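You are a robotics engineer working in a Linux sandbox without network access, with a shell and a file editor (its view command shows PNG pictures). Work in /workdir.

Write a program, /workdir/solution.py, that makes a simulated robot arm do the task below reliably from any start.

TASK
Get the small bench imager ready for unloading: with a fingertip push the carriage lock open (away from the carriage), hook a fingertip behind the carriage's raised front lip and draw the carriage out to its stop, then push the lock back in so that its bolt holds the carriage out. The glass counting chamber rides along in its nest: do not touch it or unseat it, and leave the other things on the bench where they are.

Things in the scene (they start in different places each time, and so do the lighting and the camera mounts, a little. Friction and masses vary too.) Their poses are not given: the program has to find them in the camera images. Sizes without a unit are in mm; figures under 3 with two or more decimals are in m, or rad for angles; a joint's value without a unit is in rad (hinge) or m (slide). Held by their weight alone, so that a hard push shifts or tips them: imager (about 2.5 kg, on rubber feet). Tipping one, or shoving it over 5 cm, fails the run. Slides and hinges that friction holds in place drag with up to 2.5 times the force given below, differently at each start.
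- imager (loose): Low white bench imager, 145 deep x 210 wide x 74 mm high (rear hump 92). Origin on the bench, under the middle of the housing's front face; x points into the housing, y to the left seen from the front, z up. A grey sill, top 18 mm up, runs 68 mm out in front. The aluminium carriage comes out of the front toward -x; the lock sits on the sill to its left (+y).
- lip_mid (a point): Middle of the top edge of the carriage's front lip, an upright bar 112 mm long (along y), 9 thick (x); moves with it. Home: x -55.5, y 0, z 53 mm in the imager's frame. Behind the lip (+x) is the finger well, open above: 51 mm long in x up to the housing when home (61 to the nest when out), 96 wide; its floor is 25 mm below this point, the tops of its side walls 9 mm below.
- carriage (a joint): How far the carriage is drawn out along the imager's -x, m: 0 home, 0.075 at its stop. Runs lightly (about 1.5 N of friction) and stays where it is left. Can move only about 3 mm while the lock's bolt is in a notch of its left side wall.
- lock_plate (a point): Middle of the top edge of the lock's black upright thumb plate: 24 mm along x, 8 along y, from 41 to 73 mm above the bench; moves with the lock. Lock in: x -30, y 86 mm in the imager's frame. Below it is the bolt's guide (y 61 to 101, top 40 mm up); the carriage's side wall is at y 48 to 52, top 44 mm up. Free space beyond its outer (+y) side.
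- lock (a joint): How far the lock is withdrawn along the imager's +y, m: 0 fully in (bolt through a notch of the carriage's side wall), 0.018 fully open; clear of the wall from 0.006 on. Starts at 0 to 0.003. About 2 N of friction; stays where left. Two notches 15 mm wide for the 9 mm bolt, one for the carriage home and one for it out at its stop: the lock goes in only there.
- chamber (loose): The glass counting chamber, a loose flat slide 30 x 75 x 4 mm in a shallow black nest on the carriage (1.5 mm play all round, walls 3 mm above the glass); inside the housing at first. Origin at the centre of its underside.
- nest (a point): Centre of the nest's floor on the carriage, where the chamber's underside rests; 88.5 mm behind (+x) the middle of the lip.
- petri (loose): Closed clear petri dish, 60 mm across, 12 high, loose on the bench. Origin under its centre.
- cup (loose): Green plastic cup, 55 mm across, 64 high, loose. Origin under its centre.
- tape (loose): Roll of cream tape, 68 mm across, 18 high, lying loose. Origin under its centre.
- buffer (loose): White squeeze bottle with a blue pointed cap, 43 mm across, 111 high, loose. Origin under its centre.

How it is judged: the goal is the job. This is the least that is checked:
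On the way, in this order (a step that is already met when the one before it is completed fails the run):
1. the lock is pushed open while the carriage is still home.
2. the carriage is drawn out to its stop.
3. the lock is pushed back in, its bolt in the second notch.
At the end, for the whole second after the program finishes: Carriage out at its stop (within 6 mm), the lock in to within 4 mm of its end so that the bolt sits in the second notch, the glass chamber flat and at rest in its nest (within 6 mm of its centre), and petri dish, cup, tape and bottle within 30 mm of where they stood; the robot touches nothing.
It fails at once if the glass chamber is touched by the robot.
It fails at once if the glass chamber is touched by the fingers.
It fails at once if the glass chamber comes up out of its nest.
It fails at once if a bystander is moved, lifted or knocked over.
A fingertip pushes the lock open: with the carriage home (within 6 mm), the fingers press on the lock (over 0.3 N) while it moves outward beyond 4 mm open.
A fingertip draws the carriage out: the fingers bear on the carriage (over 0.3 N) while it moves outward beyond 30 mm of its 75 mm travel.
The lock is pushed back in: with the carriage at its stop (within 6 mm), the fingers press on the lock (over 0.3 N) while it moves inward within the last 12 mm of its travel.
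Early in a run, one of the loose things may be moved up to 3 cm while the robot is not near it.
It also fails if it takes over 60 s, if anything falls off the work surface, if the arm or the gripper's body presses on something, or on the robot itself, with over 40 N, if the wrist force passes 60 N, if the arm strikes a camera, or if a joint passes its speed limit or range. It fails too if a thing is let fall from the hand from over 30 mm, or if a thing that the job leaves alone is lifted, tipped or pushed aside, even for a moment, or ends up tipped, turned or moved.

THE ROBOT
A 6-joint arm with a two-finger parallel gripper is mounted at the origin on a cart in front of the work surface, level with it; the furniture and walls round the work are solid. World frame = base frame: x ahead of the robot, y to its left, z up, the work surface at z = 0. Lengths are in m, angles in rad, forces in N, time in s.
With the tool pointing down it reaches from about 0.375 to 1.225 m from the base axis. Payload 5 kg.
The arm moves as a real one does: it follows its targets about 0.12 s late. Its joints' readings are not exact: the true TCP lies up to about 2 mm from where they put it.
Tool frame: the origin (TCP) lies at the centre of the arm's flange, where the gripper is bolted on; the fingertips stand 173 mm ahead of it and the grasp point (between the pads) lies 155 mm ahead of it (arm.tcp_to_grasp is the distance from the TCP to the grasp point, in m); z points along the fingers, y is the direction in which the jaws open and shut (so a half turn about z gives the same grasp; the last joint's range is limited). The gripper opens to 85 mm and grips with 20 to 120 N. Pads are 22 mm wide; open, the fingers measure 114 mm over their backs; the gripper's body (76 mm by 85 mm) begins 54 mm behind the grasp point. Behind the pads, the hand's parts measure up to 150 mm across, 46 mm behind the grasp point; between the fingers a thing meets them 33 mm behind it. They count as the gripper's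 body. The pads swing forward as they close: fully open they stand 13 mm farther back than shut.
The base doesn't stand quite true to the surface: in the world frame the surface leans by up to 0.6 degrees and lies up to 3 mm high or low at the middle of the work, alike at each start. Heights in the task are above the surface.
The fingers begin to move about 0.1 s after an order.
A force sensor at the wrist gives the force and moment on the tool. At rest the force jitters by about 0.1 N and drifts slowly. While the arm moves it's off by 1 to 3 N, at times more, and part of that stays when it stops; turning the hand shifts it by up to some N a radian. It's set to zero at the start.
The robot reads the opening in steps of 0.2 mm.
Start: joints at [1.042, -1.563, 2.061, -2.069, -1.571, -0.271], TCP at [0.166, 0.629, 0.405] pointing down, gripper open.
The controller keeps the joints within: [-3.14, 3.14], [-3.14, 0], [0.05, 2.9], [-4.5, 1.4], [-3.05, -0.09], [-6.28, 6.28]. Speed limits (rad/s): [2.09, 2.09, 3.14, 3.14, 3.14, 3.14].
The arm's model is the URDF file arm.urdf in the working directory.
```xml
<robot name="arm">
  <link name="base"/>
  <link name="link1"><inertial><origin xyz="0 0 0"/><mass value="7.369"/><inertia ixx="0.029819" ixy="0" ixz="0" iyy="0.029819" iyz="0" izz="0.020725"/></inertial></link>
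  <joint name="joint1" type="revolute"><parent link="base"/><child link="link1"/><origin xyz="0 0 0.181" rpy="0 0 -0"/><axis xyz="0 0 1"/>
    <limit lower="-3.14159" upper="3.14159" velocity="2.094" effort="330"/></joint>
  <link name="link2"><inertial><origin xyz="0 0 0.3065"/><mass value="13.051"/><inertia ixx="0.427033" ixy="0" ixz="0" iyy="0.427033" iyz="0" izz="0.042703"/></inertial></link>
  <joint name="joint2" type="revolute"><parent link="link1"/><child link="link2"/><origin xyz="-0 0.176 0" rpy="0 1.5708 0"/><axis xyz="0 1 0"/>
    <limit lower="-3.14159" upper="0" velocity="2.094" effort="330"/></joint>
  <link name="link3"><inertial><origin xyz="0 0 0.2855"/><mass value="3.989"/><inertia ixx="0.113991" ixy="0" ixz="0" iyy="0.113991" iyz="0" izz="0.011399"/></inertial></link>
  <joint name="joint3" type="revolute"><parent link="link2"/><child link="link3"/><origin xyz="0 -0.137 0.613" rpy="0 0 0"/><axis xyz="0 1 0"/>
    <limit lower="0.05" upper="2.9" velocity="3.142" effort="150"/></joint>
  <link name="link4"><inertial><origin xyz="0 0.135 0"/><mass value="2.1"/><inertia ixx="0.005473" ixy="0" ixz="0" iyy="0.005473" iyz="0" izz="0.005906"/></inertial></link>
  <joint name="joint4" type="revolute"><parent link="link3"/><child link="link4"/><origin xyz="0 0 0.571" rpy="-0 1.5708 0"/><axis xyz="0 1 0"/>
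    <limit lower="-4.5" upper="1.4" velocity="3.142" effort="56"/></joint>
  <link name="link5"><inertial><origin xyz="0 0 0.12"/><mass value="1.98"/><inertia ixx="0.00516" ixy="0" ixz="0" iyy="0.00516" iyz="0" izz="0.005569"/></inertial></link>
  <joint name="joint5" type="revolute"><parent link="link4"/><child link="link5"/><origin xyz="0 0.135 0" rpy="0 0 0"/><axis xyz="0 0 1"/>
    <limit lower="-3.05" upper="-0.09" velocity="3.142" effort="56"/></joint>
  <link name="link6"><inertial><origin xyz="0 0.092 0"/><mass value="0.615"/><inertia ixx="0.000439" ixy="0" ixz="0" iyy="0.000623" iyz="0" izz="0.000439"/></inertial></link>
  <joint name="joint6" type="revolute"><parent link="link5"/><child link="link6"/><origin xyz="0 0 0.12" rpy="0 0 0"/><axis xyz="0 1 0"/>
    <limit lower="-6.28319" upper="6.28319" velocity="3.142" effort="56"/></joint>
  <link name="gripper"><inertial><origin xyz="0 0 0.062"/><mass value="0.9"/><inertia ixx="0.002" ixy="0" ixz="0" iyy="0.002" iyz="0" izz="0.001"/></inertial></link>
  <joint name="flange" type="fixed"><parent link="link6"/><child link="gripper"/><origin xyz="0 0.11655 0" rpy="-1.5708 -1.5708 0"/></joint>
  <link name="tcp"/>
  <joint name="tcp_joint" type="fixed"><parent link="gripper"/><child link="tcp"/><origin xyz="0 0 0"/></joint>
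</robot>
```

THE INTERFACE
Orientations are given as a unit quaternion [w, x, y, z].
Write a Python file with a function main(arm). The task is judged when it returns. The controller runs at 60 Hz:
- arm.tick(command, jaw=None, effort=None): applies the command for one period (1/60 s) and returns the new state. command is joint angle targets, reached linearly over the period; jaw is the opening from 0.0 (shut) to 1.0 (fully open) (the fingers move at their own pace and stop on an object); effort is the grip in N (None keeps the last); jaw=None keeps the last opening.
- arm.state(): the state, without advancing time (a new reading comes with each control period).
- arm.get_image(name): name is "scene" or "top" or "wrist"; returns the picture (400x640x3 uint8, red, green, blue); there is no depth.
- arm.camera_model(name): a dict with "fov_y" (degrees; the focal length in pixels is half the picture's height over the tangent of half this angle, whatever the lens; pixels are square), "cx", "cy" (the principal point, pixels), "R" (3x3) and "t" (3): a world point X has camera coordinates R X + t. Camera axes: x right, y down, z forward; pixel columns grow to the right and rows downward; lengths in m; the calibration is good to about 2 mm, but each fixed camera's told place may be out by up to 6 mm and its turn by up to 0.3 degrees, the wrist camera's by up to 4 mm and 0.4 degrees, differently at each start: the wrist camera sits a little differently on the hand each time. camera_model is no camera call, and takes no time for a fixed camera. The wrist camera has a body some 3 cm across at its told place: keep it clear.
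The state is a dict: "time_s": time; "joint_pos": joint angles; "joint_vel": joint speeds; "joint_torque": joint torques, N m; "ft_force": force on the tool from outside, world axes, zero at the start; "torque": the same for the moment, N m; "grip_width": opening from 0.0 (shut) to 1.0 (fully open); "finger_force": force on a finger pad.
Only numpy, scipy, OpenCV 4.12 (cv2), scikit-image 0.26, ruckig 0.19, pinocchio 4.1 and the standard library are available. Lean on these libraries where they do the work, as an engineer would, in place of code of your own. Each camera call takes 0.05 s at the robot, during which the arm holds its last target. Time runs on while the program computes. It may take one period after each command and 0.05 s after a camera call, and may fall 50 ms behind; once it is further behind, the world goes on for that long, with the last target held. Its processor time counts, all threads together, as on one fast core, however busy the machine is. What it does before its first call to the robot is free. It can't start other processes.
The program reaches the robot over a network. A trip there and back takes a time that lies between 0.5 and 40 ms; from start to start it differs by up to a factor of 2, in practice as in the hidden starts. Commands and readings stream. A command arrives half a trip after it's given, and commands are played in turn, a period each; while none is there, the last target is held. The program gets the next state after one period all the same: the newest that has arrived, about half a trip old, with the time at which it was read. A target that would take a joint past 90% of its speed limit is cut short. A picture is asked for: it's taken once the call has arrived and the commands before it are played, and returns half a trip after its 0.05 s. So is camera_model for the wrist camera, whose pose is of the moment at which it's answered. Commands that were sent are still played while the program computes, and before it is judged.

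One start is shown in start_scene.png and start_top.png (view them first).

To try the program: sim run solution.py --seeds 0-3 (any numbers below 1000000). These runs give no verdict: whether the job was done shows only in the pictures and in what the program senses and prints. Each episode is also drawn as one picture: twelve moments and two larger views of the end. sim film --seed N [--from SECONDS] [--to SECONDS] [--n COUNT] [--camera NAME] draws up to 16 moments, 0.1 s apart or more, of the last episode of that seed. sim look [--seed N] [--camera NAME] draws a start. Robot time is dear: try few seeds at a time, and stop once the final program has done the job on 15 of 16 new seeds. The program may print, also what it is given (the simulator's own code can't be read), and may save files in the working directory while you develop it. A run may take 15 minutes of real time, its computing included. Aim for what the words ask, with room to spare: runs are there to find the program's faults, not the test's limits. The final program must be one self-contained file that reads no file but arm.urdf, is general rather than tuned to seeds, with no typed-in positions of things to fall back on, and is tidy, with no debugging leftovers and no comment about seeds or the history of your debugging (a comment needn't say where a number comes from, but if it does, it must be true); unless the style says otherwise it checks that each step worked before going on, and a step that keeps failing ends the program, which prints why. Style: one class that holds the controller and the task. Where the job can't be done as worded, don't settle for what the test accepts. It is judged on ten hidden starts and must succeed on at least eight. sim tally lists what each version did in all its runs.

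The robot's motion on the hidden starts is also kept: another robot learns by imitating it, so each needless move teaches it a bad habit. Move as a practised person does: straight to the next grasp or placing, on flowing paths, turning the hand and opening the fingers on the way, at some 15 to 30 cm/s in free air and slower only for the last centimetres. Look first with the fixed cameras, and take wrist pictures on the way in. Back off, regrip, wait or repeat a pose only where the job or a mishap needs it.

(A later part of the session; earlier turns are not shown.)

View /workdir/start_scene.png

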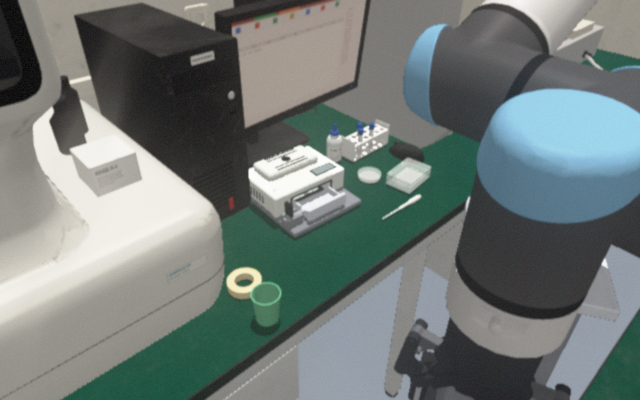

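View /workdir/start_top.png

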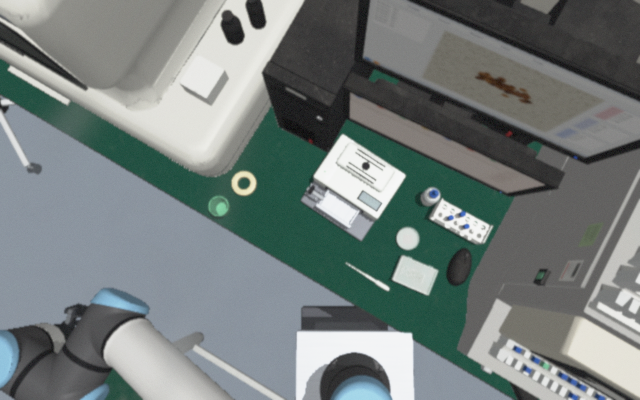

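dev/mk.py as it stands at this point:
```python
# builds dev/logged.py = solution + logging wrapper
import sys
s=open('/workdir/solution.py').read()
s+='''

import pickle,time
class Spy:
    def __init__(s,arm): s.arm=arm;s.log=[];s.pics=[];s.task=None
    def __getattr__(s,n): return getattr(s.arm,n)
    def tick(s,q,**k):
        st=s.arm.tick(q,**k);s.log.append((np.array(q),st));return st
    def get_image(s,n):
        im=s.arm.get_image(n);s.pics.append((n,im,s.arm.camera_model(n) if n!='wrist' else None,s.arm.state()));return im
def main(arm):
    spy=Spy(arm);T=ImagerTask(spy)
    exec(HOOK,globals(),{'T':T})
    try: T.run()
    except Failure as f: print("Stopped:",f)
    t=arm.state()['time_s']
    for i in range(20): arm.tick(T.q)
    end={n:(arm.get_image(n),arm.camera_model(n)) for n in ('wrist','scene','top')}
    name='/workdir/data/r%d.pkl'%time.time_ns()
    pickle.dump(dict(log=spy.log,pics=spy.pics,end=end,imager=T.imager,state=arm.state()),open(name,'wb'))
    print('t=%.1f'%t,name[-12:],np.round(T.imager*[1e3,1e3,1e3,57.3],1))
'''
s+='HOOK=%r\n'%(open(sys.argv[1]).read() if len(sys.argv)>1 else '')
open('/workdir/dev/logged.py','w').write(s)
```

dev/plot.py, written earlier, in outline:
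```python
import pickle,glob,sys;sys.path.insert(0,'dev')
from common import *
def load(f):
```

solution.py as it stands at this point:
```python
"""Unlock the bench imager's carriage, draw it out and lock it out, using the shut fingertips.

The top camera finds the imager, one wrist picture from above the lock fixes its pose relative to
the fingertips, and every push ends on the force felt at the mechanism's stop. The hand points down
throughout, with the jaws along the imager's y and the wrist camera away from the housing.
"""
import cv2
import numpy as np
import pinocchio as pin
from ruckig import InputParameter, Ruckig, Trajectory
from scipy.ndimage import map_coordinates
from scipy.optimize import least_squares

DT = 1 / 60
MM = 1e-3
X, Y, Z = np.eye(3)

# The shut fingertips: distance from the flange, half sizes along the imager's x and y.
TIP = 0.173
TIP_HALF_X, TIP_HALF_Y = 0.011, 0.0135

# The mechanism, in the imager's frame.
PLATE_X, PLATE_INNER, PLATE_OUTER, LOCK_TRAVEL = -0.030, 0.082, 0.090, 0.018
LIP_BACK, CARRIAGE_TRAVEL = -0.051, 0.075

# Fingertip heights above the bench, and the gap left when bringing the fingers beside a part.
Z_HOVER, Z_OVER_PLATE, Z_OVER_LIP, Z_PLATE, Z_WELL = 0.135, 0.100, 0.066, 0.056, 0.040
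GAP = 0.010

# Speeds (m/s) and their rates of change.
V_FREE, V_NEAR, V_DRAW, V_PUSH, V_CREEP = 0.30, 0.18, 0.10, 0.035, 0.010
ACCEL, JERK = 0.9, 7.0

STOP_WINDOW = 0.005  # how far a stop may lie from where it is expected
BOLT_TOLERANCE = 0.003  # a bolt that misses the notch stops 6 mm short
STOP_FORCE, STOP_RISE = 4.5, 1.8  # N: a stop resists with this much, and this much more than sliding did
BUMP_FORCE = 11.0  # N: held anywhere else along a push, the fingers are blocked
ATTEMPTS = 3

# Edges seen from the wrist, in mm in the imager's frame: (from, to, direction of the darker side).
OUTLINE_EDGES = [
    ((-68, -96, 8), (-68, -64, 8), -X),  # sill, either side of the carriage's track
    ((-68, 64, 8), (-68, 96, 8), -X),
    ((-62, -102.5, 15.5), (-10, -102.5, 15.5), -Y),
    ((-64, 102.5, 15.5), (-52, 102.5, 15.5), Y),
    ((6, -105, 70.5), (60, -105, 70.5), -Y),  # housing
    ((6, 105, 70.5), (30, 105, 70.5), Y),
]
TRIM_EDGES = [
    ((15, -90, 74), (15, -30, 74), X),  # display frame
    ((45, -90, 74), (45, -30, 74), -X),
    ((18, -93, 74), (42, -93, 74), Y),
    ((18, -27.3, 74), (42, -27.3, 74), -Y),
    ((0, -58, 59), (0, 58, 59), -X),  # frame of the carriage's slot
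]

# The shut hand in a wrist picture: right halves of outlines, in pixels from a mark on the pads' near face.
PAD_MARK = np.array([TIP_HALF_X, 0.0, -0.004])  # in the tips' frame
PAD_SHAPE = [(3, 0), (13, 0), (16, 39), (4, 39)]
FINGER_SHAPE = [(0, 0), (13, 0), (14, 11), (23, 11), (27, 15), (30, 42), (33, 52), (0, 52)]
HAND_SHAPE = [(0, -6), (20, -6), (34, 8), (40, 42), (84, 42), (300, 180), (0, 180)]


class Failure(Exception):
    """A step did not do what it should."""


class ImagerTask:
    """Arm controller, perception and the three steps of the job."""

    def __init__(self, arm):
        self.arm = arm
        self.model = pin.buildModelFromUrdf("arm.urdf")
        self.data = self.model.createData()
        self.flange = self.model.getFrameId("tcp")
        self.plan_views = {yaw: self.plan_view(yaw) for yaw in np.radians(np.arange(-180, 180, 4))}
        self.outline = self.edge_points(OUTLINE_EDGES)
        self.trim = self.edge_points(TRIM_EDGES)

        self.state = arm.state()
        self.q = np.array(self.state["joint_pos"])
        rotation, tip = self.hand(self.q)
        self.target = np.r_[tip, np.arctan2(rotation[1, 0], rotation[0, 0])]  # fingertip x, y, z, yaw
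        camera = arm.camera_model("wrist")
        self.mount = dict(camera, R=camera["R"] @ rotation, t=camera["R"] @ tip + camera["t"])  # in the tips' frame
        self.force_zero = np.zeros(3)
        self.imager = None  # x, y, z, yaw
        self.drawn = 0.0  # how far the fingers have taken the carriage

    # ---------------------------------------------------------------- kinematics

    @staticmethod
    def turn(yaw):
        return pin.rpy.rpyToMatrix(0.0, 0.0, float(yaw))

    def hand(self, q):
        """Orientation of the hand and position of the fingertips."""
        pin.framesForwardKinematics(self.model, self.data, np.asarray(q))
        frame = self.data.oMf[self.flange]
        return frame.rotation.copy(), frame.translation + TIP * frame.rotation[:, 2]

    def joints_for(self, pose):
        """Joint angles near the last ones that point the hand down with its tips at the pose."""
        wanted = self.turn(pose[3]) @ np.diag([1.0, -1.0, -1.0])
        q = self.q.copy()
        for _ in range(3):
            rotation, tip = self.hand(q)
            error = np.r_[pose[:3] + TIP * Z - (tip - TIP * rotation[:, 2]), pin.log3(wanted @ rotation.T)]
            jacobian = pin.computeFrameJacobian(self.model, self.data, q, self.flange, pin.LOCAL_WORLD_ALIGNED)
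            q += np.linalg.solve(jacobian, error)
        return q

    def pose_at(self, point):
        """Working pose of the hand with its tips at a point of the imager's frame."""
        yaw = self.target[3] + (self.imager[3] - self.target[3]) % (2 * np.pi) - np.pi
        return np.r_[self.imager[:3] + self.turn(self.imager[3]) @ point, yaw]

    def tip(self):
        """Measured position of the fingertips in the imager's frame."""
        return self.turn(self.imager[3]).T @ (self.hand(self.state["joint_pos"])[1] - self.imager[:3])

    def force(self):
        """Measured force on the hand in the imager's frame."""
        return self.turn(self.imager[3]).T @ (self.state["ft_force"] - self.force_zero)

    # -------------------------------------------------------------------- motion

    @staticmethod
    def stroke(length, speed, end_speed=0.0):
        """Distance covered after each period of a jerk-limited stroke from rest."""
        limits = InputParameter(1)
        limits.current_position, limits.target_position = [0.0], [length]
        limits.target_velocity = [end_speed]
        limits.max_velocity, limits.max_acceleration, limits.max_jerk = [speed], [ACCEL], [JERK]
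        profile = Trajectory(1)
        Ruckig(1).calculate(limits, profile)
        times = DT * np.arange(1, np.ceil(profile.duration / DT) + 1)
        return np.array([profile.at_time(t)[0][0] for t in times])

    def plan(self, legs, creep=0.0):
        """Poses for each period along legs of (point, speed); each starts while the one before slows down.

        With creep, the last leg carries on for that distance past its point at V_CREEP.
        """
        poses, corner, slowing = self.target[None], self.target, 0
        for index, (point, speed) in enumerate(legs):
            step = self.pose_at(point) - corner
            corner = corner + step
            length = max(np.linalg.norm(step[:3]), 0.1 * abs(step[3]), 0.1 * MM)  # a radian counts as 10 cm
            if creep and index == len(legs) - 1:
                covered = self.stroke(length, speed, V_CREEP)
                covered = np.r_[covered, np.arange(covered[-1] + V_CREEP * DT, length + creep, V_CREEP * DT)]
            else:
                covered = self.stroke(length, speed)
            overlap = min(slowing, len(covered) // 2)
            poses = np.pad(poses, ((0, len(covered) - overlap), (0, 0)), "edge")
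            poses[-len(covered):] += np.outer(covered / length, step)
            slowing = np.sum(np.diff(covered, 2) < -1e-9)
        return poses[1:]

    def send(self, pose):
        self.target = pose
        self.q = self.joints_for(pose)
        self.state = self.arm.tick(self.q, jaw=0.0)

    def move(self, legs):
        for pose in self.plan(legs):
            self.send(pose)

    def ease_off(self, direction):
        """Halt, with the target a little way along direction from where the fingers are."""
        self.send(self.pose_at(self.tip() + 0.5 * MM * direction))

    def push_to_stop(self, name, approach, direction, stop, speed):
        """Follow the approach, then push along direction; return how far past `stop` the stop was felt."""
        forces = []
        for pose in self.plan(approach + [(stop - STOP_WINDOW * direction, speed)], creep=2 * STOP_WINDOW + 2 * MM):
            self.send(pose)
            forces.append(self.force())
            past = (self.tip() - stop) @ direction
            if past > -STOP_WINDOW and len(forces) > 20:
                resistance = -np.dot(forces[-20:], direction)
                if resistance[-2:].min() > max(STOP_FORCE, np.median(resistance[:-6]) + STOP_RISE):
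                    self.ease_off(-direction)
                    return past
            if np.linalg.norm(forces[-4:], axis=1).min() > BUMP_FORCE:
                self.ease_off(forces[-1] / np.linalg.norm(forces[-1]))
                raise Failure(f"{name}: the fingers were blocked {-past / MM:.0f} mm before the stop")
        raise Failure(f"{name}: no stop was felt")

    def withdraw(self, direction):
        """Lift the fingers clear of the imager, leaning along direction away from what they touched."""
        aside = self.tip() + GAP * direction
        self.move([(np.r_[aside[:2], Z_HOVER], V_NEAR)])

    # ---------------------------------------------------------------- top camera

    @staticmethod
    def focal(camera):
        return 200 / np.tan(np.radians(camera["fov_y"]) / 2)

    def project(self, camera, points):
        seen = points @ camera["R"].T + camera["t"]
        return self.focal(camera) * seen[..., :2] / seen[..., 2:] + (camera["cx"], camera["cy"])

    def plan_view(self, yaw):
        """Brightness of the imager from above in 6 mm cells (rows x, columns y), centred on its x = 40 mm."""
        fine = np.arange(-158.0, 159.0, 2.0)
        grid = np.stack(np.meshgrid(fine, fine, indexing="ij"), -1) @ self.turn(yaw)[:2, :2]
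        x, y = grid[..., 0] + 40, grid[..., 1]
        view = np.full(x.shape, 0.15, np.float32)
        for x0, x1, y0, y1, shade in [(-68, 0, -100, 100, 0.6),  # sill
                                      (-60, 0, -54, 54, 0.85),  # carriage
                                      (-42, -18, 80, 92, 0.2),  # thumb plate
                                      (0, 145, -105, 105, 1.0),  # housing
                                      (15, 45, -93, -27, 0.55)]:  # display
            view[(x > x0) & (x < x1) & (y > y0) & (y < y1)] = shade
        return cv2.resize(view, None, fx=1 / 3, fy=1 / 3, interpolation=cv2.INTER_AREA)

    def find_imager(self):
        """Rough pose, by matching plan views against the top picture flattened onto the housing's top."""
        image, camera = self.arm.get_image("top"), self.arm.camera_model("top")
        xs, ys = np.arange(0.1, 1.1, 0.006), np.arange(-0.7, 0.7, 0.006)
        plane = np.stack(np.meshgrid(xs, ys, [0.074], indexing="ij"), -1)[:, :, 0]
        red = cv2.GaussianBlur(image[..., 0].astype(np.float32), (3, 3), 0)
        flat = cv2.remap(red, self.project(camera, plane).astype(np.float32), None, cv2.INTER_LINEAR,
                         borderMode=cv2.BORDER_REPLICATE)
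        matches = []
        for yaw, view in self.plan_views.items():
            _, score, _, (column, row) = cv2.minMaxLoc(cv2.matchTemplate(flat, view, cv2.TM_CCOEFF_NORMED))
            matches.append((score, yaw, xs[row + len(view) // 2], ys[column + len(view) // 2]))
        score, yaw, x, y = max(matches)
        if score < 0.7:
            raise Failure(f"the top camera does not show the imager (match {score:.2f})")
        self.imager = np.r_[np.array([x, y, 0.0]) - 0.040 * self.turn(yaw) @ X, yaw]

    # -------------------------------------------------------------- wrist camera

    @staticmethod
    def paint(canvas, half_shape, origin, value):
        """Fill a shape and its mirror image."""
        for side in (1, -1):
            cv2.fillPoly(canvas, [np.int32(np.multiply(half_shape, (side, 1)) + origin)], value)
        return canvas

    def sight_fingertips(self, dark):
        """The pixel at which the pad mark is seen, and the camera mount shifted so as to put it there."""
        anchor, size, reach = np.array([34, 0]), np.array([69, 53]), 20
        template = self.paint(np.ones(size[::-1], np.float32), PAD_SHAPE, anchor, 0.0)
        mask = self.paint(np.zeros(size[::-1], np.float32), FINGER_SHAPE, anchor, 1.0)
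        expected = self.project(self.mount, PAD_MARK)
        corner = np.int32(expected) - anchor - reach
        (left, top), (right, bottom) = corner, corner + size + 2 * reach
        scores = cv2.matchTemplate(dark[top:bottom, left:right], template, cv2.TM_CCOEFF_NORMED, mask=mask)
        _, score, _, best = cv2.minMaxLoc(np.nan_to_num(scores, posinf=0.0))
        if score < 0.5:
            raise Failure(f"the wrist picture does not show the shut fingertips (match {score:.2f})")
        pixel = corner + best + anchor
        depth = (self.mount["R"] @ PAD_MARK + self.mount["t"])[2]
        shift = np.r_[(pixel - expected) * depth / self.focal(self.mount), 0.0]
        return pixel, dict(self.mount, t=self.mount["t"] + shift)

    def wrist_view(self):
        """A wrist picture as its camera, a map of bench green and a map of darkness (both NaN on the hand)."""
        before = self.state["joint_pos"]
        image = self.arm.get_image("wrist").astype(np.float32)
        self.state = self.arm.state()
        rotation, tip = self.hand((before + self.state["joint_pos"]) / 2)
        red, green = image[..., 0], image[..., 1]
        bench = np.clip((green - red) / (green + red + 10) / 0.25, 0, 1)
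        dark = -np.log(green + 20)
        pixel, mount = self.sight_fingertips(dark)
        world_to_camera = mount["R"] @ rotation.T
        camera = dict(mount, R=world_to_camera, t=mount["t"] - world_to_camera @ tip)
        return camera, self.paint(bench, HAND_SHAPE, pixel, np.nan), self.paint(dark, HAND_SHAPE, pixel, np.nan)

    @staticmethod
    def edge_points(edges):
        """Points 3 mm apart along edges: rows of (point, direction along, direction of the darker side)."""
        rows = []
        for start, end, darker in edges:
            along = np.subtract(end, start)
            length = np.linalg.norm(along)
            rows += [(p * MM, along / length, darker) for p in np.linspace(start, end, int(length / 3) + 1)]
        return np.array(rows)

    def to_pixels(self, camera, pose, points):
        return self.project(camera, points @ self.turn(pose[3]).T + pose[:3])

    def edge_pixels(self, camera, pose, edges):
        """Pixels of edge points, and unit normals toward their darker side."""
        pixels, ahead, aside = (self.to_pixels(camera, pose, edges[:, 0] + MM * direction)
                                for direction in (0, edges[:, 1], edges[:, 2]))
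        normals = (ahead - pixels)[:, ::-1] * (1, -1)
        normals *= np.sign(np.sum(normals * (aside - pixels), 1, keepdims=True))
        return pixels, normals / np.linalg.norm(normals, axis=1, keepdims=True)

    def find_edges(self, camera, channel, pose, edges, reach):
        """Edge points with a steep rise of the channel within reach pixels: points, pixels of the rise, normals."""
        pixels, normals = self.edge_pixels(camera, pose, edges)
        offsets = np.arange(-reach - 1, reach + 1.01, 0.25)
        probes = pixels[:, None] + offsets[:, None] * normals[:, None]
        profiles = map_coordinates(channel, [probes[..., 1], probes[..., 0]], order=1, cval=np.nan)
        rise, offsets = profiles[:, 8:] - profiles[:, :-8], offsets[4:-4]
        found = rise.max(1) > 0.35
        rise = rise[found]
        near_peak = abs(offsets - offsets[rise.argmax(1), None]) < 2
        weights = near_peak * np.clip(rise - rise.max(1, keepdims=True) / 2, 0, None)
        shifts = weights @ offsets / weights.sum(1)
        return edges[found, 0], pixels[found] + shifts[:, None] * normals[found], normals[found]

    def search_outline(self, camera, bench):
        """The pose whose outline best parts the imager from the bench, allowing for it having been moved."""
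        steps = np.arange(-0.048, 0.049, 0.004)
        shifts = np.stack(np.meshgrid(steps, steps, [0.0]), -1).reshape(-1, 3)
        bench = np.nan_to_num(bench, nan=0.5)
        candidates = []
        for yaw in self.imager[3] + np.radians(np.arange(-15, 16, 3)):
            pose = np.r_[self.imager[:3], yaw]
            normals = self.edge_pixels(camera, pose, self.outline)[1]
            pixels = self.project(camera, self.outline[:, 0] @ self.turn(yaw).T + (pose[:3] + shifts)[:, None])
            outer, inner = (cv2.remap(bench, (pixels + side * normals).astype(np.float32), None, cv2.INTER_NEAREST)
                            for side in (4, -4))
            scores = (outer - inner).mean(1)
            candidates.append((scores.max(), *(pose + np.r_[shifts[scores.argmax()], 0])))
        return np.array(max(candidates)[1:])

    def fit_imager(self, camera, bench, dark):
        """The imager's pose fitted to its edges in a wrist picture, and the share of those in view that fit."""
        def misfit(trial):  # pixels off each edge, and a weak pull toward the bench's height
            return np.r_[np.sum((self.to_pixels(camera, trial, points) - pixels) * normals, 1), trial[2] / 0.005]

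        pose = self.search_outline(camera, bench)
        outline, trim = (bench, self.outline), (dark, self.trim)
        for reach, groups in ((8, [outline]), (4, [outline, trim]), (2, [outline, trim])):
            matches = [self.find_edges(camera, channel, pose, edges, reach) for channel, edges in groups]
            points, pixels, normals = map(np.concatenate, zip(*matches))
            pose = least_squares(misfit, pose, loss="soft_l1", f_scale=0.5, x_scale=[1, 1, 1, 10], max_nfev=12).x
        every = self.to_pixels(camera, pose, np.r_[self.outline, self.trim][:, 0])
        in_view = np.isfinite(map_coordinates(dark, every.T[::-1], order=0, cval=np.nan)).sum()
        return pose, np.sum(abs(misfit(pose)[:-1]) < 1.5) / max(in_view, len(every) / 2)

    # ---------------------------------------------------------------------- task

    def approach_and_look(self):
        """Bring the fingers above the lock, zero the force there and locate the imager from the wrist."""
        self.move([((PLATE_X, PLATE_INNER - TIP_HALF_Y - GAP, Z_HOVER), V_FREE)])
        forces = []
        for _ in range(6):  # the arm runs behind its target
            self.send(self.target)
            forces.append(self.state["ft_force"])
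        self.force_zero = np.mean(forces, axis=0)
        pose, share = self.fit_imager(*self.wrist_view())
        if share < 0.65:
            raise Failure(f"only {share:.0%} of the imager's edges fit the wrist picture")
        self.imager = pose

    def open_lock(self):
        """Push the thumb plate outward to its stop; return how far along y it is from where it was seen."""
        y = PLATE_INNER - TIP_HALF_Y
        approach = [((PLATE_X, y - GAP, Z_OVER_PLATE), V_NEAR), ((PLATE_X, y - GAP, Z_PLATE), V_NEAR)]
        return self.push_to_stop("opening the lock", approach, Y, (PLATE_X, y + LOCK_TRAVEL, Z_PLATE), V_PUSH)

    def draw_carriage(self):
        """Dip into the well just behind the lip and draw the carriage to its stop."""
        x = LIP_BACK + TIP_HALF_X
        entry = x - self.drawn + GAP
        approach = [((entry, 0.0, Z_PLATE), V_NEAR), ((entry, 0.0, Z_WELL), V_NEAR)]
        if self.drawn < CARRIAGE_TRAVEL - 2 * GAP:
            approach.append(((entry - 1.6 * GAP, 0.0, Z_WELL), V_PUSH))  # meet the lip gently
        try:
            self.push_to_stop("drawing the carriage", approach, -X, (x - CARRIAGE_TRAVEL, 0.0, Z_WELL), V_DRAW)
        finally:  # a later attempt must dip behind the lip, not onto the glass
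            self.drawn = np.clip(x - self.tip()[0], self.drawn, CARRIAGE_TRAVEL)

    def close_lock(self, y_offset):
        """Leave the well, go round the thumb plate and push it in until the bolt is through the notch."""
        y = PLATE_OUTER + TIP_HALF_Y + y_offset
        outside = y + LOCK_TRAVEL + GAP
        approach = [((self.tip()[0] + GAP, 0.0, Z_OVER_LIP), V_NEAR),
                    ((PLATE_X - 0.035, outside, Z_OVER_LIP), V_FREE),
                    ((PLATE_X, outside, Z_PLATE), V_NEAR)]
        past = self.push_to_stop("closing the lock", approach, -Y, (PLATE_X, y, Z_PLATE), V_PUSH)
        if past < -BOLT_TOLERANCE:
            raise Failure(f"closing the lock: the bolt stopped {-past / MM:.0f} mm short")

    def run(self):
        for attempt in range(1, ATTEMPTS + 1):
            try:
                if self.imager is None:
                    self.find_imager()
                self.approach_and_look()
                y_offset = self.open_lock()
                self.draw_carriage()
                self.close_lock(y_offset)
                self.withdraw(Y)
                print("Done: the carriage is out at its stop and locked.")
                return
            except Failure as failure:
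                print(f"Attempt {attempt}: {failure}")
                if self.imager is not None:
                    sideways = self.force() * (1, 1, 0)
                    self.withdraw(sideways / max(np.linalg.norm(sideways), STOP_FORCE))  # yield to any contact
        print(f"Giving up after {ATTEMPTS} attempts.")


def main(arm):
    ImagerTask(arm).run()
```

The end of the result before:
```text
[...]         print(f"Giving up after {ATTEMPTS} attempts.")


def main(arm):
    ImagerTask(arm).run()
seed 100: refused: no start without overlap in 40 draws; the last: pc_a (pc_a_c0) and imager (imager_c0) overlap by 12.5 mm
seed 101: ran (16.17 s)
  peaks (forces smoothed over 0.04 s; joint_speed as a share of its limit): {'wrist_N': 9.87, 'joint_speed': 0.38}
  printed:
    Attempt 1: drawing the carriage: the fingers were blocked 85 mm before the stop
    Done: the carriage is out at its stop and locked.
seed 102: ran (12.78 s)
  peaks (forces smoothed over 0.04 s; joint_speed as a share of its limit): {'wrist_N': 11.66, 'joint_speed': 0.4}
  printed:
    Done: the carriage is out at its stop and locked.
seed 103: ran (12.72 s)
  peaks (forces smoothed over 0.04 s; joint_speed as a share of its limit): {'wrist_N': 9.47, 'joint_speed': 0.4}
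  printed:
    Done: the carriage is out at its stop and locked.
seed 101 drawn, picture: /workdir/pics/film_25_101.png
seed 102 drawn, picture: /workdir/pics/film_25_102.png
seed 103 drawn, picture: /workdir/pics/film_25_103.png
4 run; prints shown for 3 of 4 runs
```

```bash
cd /workdir; python3 dev/mk.py dev/hook.py; sim run dev/logged.py --seeds 101 | grep -v drawn; python3 - <<'E'
import sys;sys.path.insert(0,'dev')
from plot import *
np.set_printoptions(precision=1,suppress=True)
d=load(sorted(glob.glob('data/r*.pkl'))[-1]);k=np.argmax(np.diff(d['t'])>.06);F=d['F']-d['F'][k-5:k+1].mean(0)
m=np.where(d['t']<5.6)[0];i=m[np.argmin(F[m,1])]
for j in range(i-7,i+22): print('%.2f'%d['t'][j],d['cmd'][j],d['pos'][j],F[j],'%.1f'%np.linalg.norm(F[j]))
E
```

View /workdir/pics/film_25_101.png

```text
seed 101: ran (16.69 s)
  peaks (forces smoothed over 0.04 s; joint_speed as a share of its limit): {'wrist_N': 9.87, 'joint_speed': 0.38}
  printed:
    find_imager [505.6  25.5   0.  -36. ]
    sight_fingertips [321 250]
    fit_imager 0.99
    push_to_stop 1.3
    Attempt 1: drawing the carriage: the fingers were blocked 85 mm before the stop
    sight_fingertips [321 250]
    fit_imager 0.98
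    push_to_stop 1.2
    push_to_stop -0.0
    push_to_stop 0.7
    Done: the carriage is out at its stop and locked.
    t=14.9 89251677.pkl [501.2  26.9   3.5 -34.8]
1 run
4.91 [-29.8  88.2  56. ] [-29.8  86.8  55.9] [ 1.9 -2.5 -1.9] 3.7
4.92 [-29.8  88.3  56. ] [-29.8  86.9  55.9] [ 1.6 -2.8 -2.3] 4.0
4.94 [-29.8  88.5  56. ] [-29.8  87.1  55.9] [ 1.7 -2.9 -2. ] 3.9
4.96 [-29.8  88.7  56. ] [-29.8  87.2  55.9] [ 2.2 -4.7 -2.6] 5.8
4.97 [-29.8  88.8  56. ] [-29.8  87.4  55.9] [ 2.5 -6.7 -2.7] 7.6
4.99 [-29.8  89.   56. ] [-29.8  87.5  55.9] [ 2.7 -8.2 -2.6] 9.0
5.01 [-29.8  87.   55.9] [-29.8  87.5  55.8] [ 2.9 -9.8 -2.3] 10.5
5.03 [-29.8  87.   55.9] [-29.8  87.6  55.8] [  3.2 -10.6  -1.8] 11.2
5.04 [-29.7  87.2  55.7] [-29.8  87.7  55.8] [ 2.6 -9.  -1.7] 9.5
5.06 [-29.7  87.2  55.7] [-29.8  87.7  55.8] [ 2.1 -7.1 -0.9] 7.4
5.08 [-29.7  87.2  55.8] [-29.7  87.6  55.8] [ 1.7 -5.5 -0.5] 5.8
5.09 [-29.7  87.2  55.9] [-29.7  87.5  55.8] [ 1.4 -4.2  0.2] 4.4
5.11 [-29.7  87.1  56.1] [-29.7  87.4  55.8] [ 0.9 -2.8  0.8] 3.1
5.12 [-29.7  87.1  56.4] [-29.7  87.4  55.8] [ 0.2 -2.1  0.6] 2.2
5.14 [-29.6  87.   56.9] [-29.7  87.3  55.8] [ 0.1 -1.2  0.5] 1.3
5.16 [-29.6  87.   57.6] [-29.7  87.3  55.8] [ 0.1 -0.9 -0. ] 0.9
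5.17 [-29.6  86.9  58.5] [-29.7  87.2  55.9] [-0.2 -0.3 -0.4] 0.6
5.19 [-29.5  86.7  59.6] [-29.7  87.2  56. ] [-0.4 -0.2 -0.4] 0.6
5.21 [-29.5  86.6  61. ] [-29.7  87.1  56.2] [-0.4 -0.3 -0.5] 0.7
5.22 [-29.4  86.4  62.7] [-29.7  87.1  56.5] [-0.3 -0.3 -0.9] 1.0
5.24 [-29.4  86.2  64.6] [-29.7  87.   56.9] [-0.2 -0.1 -1.2] 1.2
5.26 [-29.3  85.9  66.7] [-29.7  86.9  57.5] [-0.  -0.3 -1. ] 1.1
5.28 [-29.2  85.6  69.1] [-29.7  86.8  58.3] [ 0.3  0.2 -1. ] 1.0
5.29 [-29.1  85.4  71.6] [-29.7  86.6  59.2] [-0.3  0.7 -1.2] 1.4
5.31 [-29.   85.1  74.3] [-29.7  86.5  60.4] [-0.   0.4 -1.3] 1.3
5.33 [-29.   84.7  77.1] [-29.7  86.3  61.8] [-0.1 -0.  -1. ] 1.0
5.34 [-28.9  84.4  80. ] [-29.6  86.1  63.4] [-0.6  0.4 -0.9] 1.2
5.36 [-28.8  84.1  83. ] [-29.6  85.9  65.2] [-0.2  0.1 -1.4] 1.4
5.38 [-28.7  83.7  85.9] [-29.5  85.7  67.2] [-0.1  0.1 -1.8] 1.8
```

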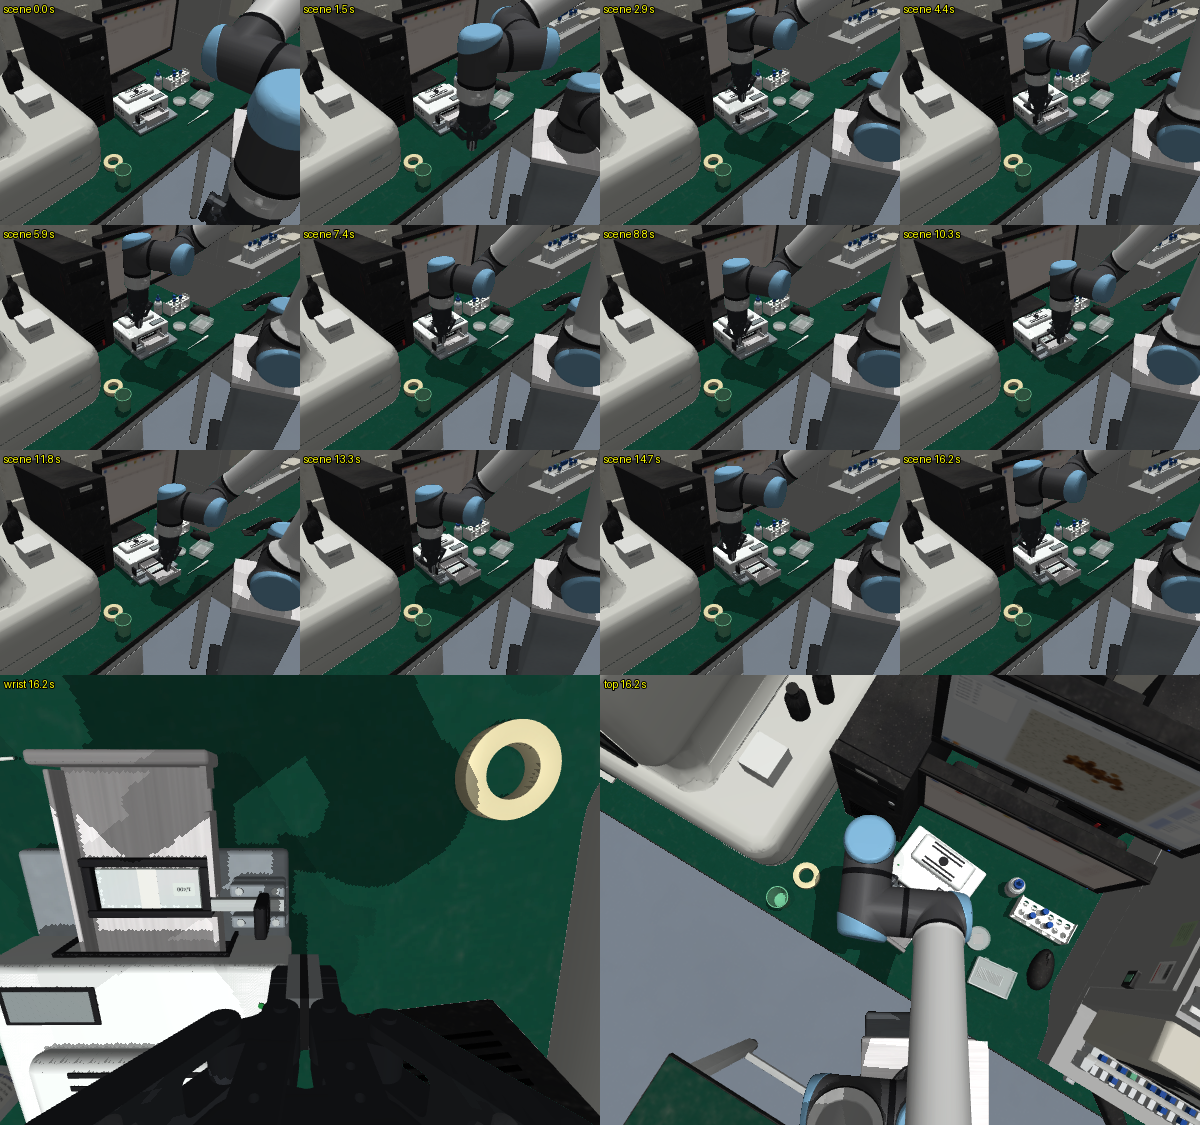

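```bash
cd /workdir; python3 - <<'E'
s=open('solution.py').read()
def rep(a,b):
    global s
    assert s.count(a)==1,a
    s=s.replace(a,b)
rep('''            past = (self.tip() - stop) @ direction
            if past > -STOP_WINDOW and len(forces) > 20:
''','''            if len(forces) < 20:  # the force from the previous stop is still fading
                continue
            past = (self.tip() - stop) @ direction
            if past > -STOP_WINDOW:
''')
open('solution.py','w').write(s)
E
sim run solution.py --seeds 200-203 | grep -v drawn;  sim run solution.py --seeds 204-207 | grep -v drawn
```

```text
seed 200: ran (12.78 s)
  peaks (forces smoothed over 0.04 s; joint_speed as a share of its limit): {'wrist_N': 10.43, 'joint_speed': 0.38}
  printed:
    Done: the carriage is out at its stop and locked.
seed 201: ran (12.67 s)
  peaks (forces smoothed over 0.04 s; joint_speed as a share of its limit): {'wrist_N': 10.65, 'joint_speed': 0.37}
  printed:
    Done: the carriage is out at its stop and locked.
seed 202: ran (12.74 s)
  peaks (forces smoothed over 0.04 s; joint_speed as a share of its limit): {'wrist_N': 10.31, 'joint_speed': 0.36}
  printed:
    Done: the carriage is out at its stop and locked.
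seed 203: ran (12.81 s)
  peaks (forces smoothed over 0.04 s; joint_speed as a share of its limit): {'wrist_N': 8.79, 'joint_speed': 0.38}
  printed:
    Done: the carriage is out at its stop and locked.
4 run
seed 204: ran (12.81 s)
  peaks (forces smoothed over 0.04 s; joint_speed as a share of its limit): {'wrist_N': 10.31, 'joint_speed': 0.36}
  printed:
    Done: the carriage is out at its stop and locked.
seed 205: ran (12.5 s)
  peaks (forces smoothed over 0.04 s; joint_speed as a share of its limit): {'wrist_N': 8.42, 'joint_speed': 0.39}
  printed:
    Done: the carriage is out at its stop and locked.
seed 206: ran (12.81 s)
  peaks (forces smoothed over 0.04 s; joint_speed as a share of its limit): {'wrist_N': 11.39, 'joint_speed': 0.38}
  printed:
    Done: the carriage is out at its stop and locked.
seed 207: ran (12.7 s)
  peaks (forces smoothed over 0.04 s; joint_speed as a share of its limit): {'wrist_N': 9.77, 'joint_speed': 0.4}
  printed:
    Done: the carriage is out at its stop and locked.
4 run
```

```bash
cd /workdir; sim run solution.py --seeds 208-211 | grep -v drawn;  sim run solution.py --seeds 212-215 | grep -v drawn
python3 - <<'E'
import cv2,glob,numpy as np
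fs=sorted(glob.glob('pics/film_*_2[01][0-9].png'),key=lambda f:f[-7:]);print(len(fs))
W=[];T=[]
for f in fs:
    im=cv2.imread(f);w=im[715:995,0:400].copy();w=(255*(w/255)**.7).astype(np.uint8);cv2.putText(w,f[-7:-4],(330,25),0,.7,(0,255,255),2);W.append(w)
    T.append(np.hstack([im[50:205,70:240],im[500:655,970:1140]]))
for n,A in (('ends',W),('bys',T)):
    while len(A)%4:A.append(A[0]*0)
    o=np.vstack([np.hstack(A[i:i+4]) for i in range(0,len(A),4)])
    cv2.imwrite('pics/%s.png'%n,o if n=='ends' else cv2.resize(o,None,fx=1.4,fy=1.4))
E
```

View /workdir/pics/ends.png

View /workdir/pics/bys.png

```text
seed 208: ran (12.47 s)
  peaks (forces smoothed over 0.04 s; joint_speed as a share of its limit): {'wrist_N': 9.53, 'joint_speed': 0.39}
  printed:
    Done: the carriage is out at its stop and locked.
seed 209: refused: no start without overlap in 40 draws; the last: pc_a (pc_a_c0) and imager (imager_c0) overlap by 12.5 mm
seed 210: refused: no start without overlap in 40 draws; the last: analyser_a (analyser_a_c2) and tape (tape_c1) overlap by 1.7 mm
seed 211: ran (12.67 s)
  peaks (forces smoothed over 0.04 s; joint_speed as a share of its limit): {'wrist_N': 10.45, 'joint_speed': 0.37}
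  printed:
    Done: the carriage is out at its stop and locked.
4 run; prints shown for 2 of 4 runs
seed 212: ran (12.52 s)
  peaks (forces smoothed over 0.04 s; joint_speed as a share of its limit): {'wrist_N': 10.54, 'joint_speed': 0.4}
  printed:
    Done: the carriage is out at its stop and locked.
seed 213: ran (12.47 s)
  peaks (forces smoothed over 0.04 s; joint_speed as a share of its limit): {'wrist_N': 8.74, 'joint_speed': 0.39}
  printed:
    Done: the carriage is out at its stop and locked.
seed 214: ran (12.7 s)
  peaks (forces smoothed over 0.04 s; joint_speed as a share of its limit): {'wrist_N': 10.54, 'joint_speed': 0.37}
  printed:
    Done: the carriage is out at its stop and locked.
seed 215: refused: no start without overlap in 40 draws; the last: analyser_a (analyser_a_c2) and tape (tape_c1) overlap by 2.7 mm
4 run; prints shown for 3 of 4 runs
13
```

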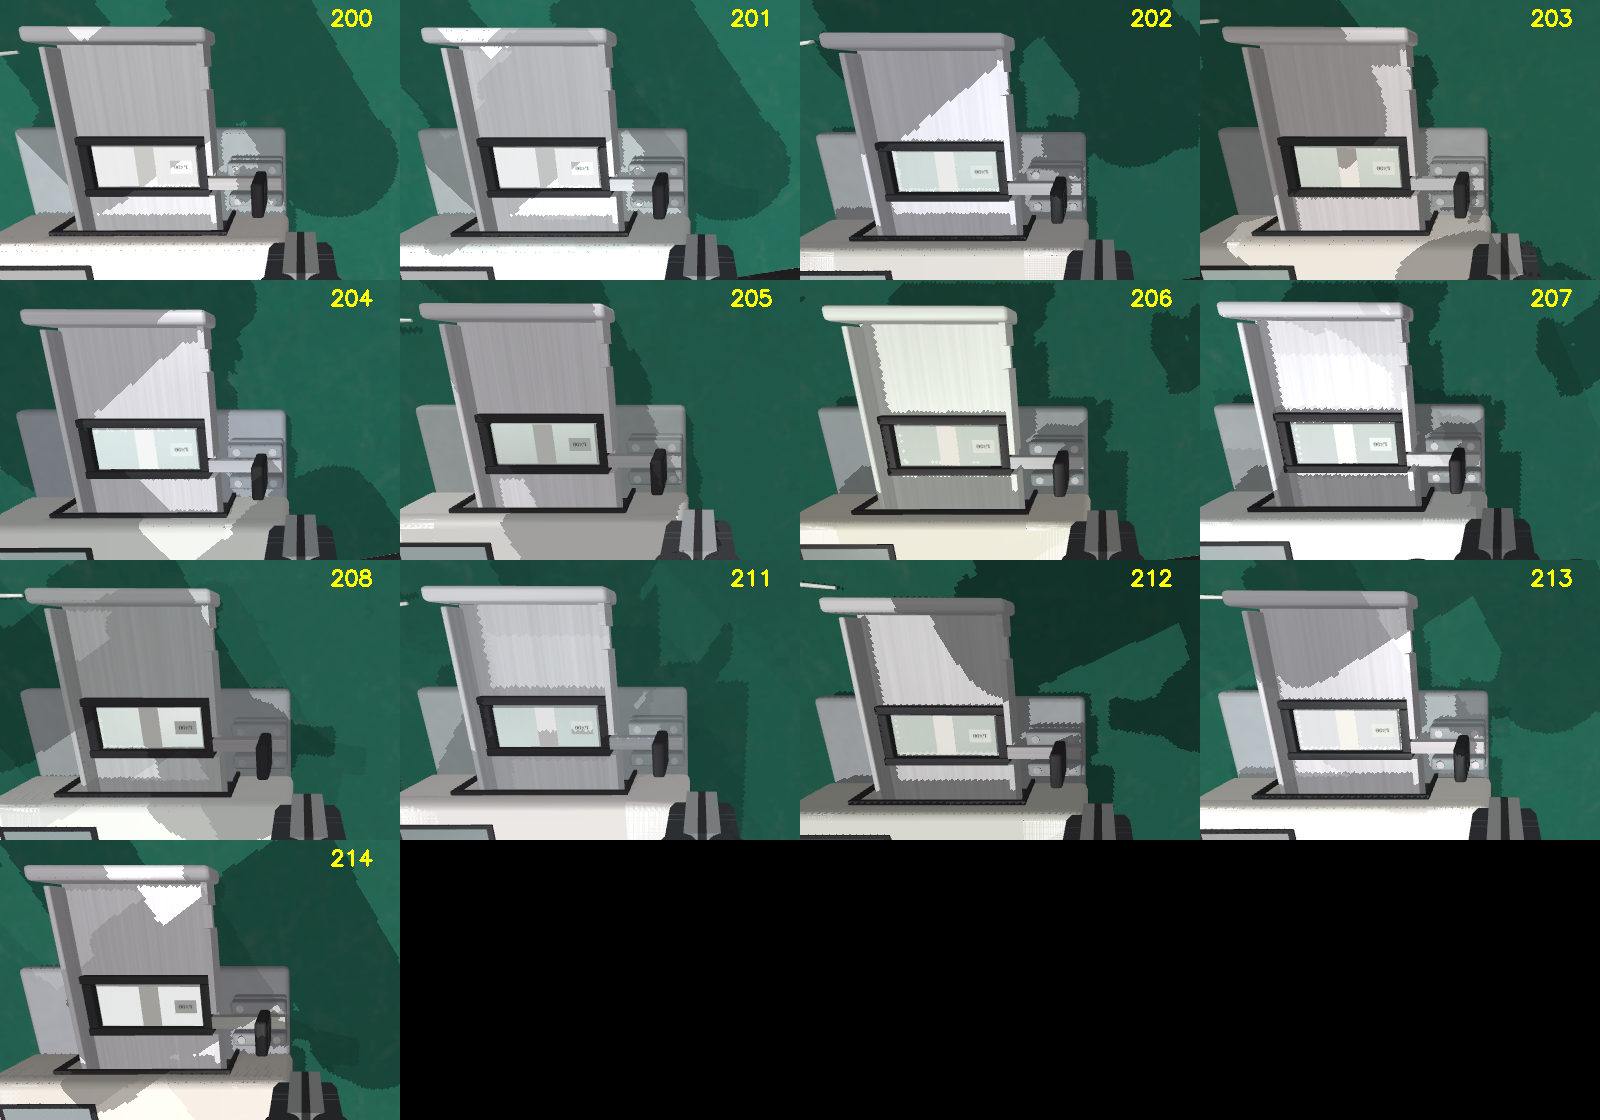

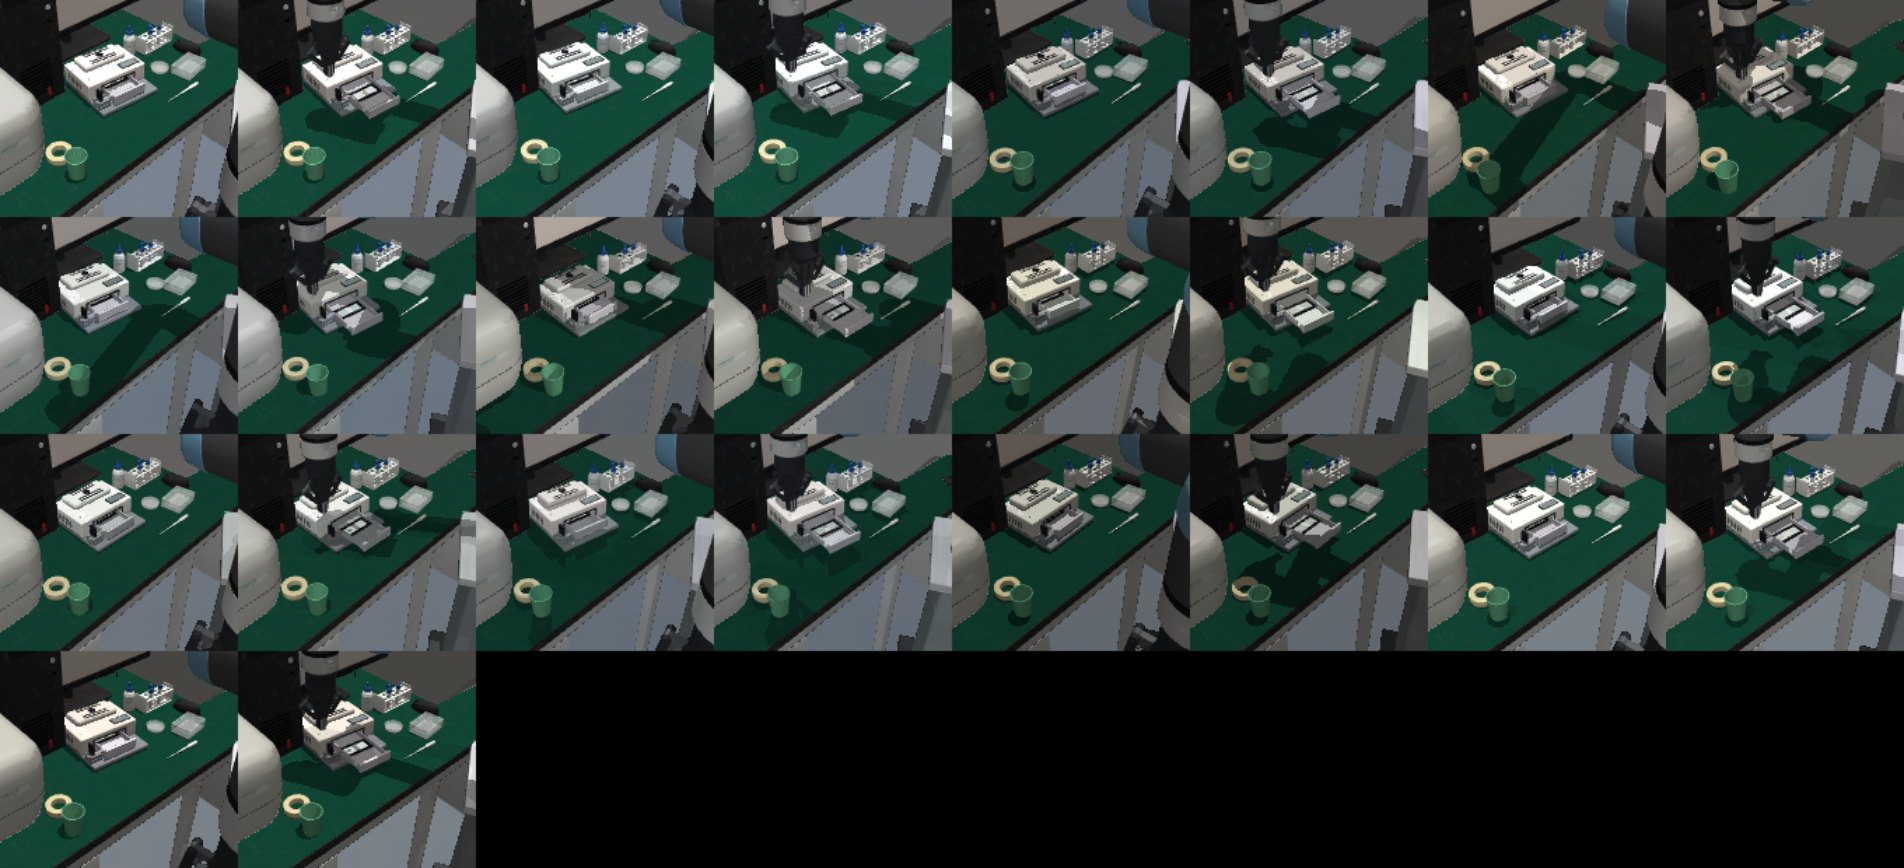

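```bash
cd /workdir; sim run solution.py --seeds 216-218 | grep -v drawn
python3 - <<'E'
import cv2,glob,numpy as np
fs=sorted(glob.glob('pics/film_*_21[6-9].png'),key=lambda f:f[-7:]);R=[]
for f in fs:
    im=cv2.imread(f);w=(255*(im[715:1025,0:400]/255)**.7).astype(np.uint8)
    R.append(np.hstack([w,cv2.resize(np.hstack([im[50:205,70:240],im[500:655,970:1140]]),None,fx=2,fy=2)]))
cv2.imwrite('pics/ends.png',np.vstack(R))
E
sim tally solution.py; grep -n -i "seed\|print" solution.py
```

View /workdir/pics/ends.png

```text
seed 216: ran (12.98 s)
  peaks (forces smoothed over 0.04 s; joint_speed as a share of its limit): {'wrist_N': 9.48, 'joint_speed': 0.37}
  printed:
    Done: the carriage is out at its stop and locked.
seed 217: ran (12.79 s)
  peaks (forces smoothed over 0.04 s; joint_speed as a share of its limit): {'wrist_N': 9.26, 'joint_speed': 0.37}
  printed:
    Done: the carriage is out at its stop and locked.
seed 218: ran (12.78 s)
  peaks (forces smoothed over 0.04 s; joint_speed as a share of its limit): {'wrist_N': 8.89, 'joint_speed': 0.37}
  printed:
    Done: the carriage is out at its stop and locked.
3 run
version 1, dev/grab.py: 6 runs, on seeds 0-5; peak wrist force 0 N, highest fall 0 mm, largest shift of a thing to be left alone 0 mm
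version 2, dev/grab2.py: 3 runs, on seeds 0-2; peak wrist force 1 N, highest fall 0 mm, largest shift of a thing to be left alone 0 mm
version 3, dev/logged.py: 2 runs, on seeds 0-1; peak wrist force 12 N, highest fall 0 mm, largest shift of a thing to be left alone 0 mm
version 4, dev/logged.py: 4 runs, on seeds 2-5; peak wrist force 12 N, highest fall 0 mm, largest shift of a thing to be left alone 0 mm
version 5, dev/logged.py: 4 runs, on seeds 6-9; peak wrist force 12 N, highest fall 0 mm, largest shift of a thing to be left alone 0 mm
version 6, dev/logged.py: 2 runs, on seeds 10-11; peak wrist force 11 N, highest fall 0 mm, largest shift of a thing to be left alone 0 mm
version 7, solution.py: 3 runs, on seeds 101-103; peak wrist force 12 N, highest fall 0 mm, largest shift of a thing to be left alone 0 mm
version 8, dev/logged.py: 1 runs, on seeds 101; peak wrist force 10 N, highest fall 0 mm, largest shift of a thing to be left alone 0 mm
version 9, solution.py as it stands: 16 runs, on seeds 200-208,211-214,216-218; peak wrist force 11 N, highest fall 0 mm, largest shift of a thing to be left alone 0 mm
399:                print("Done: the carriage is out at its stop and locked.")
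402:                print(f"Attempt {attempt}: {failure}")
406:        print(f"Giving up after {ATTEMPTS} attempts.")
```

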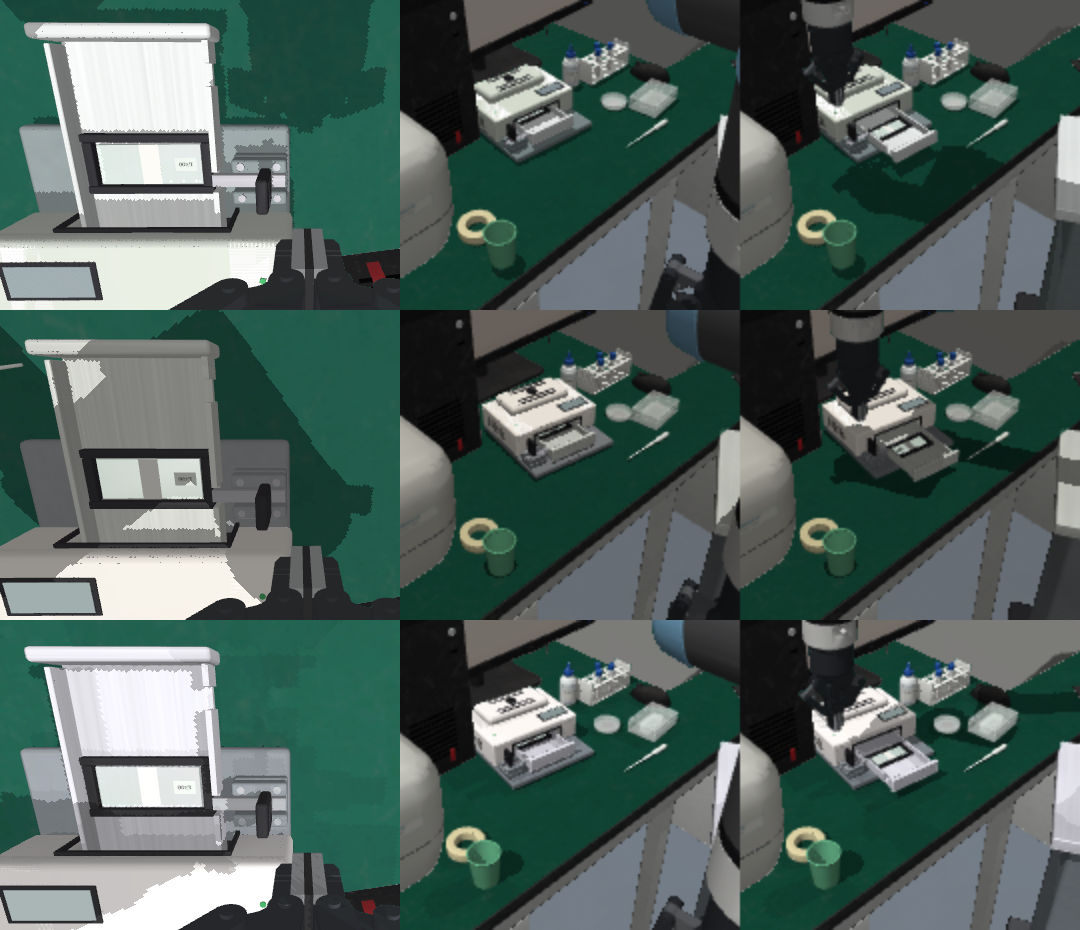

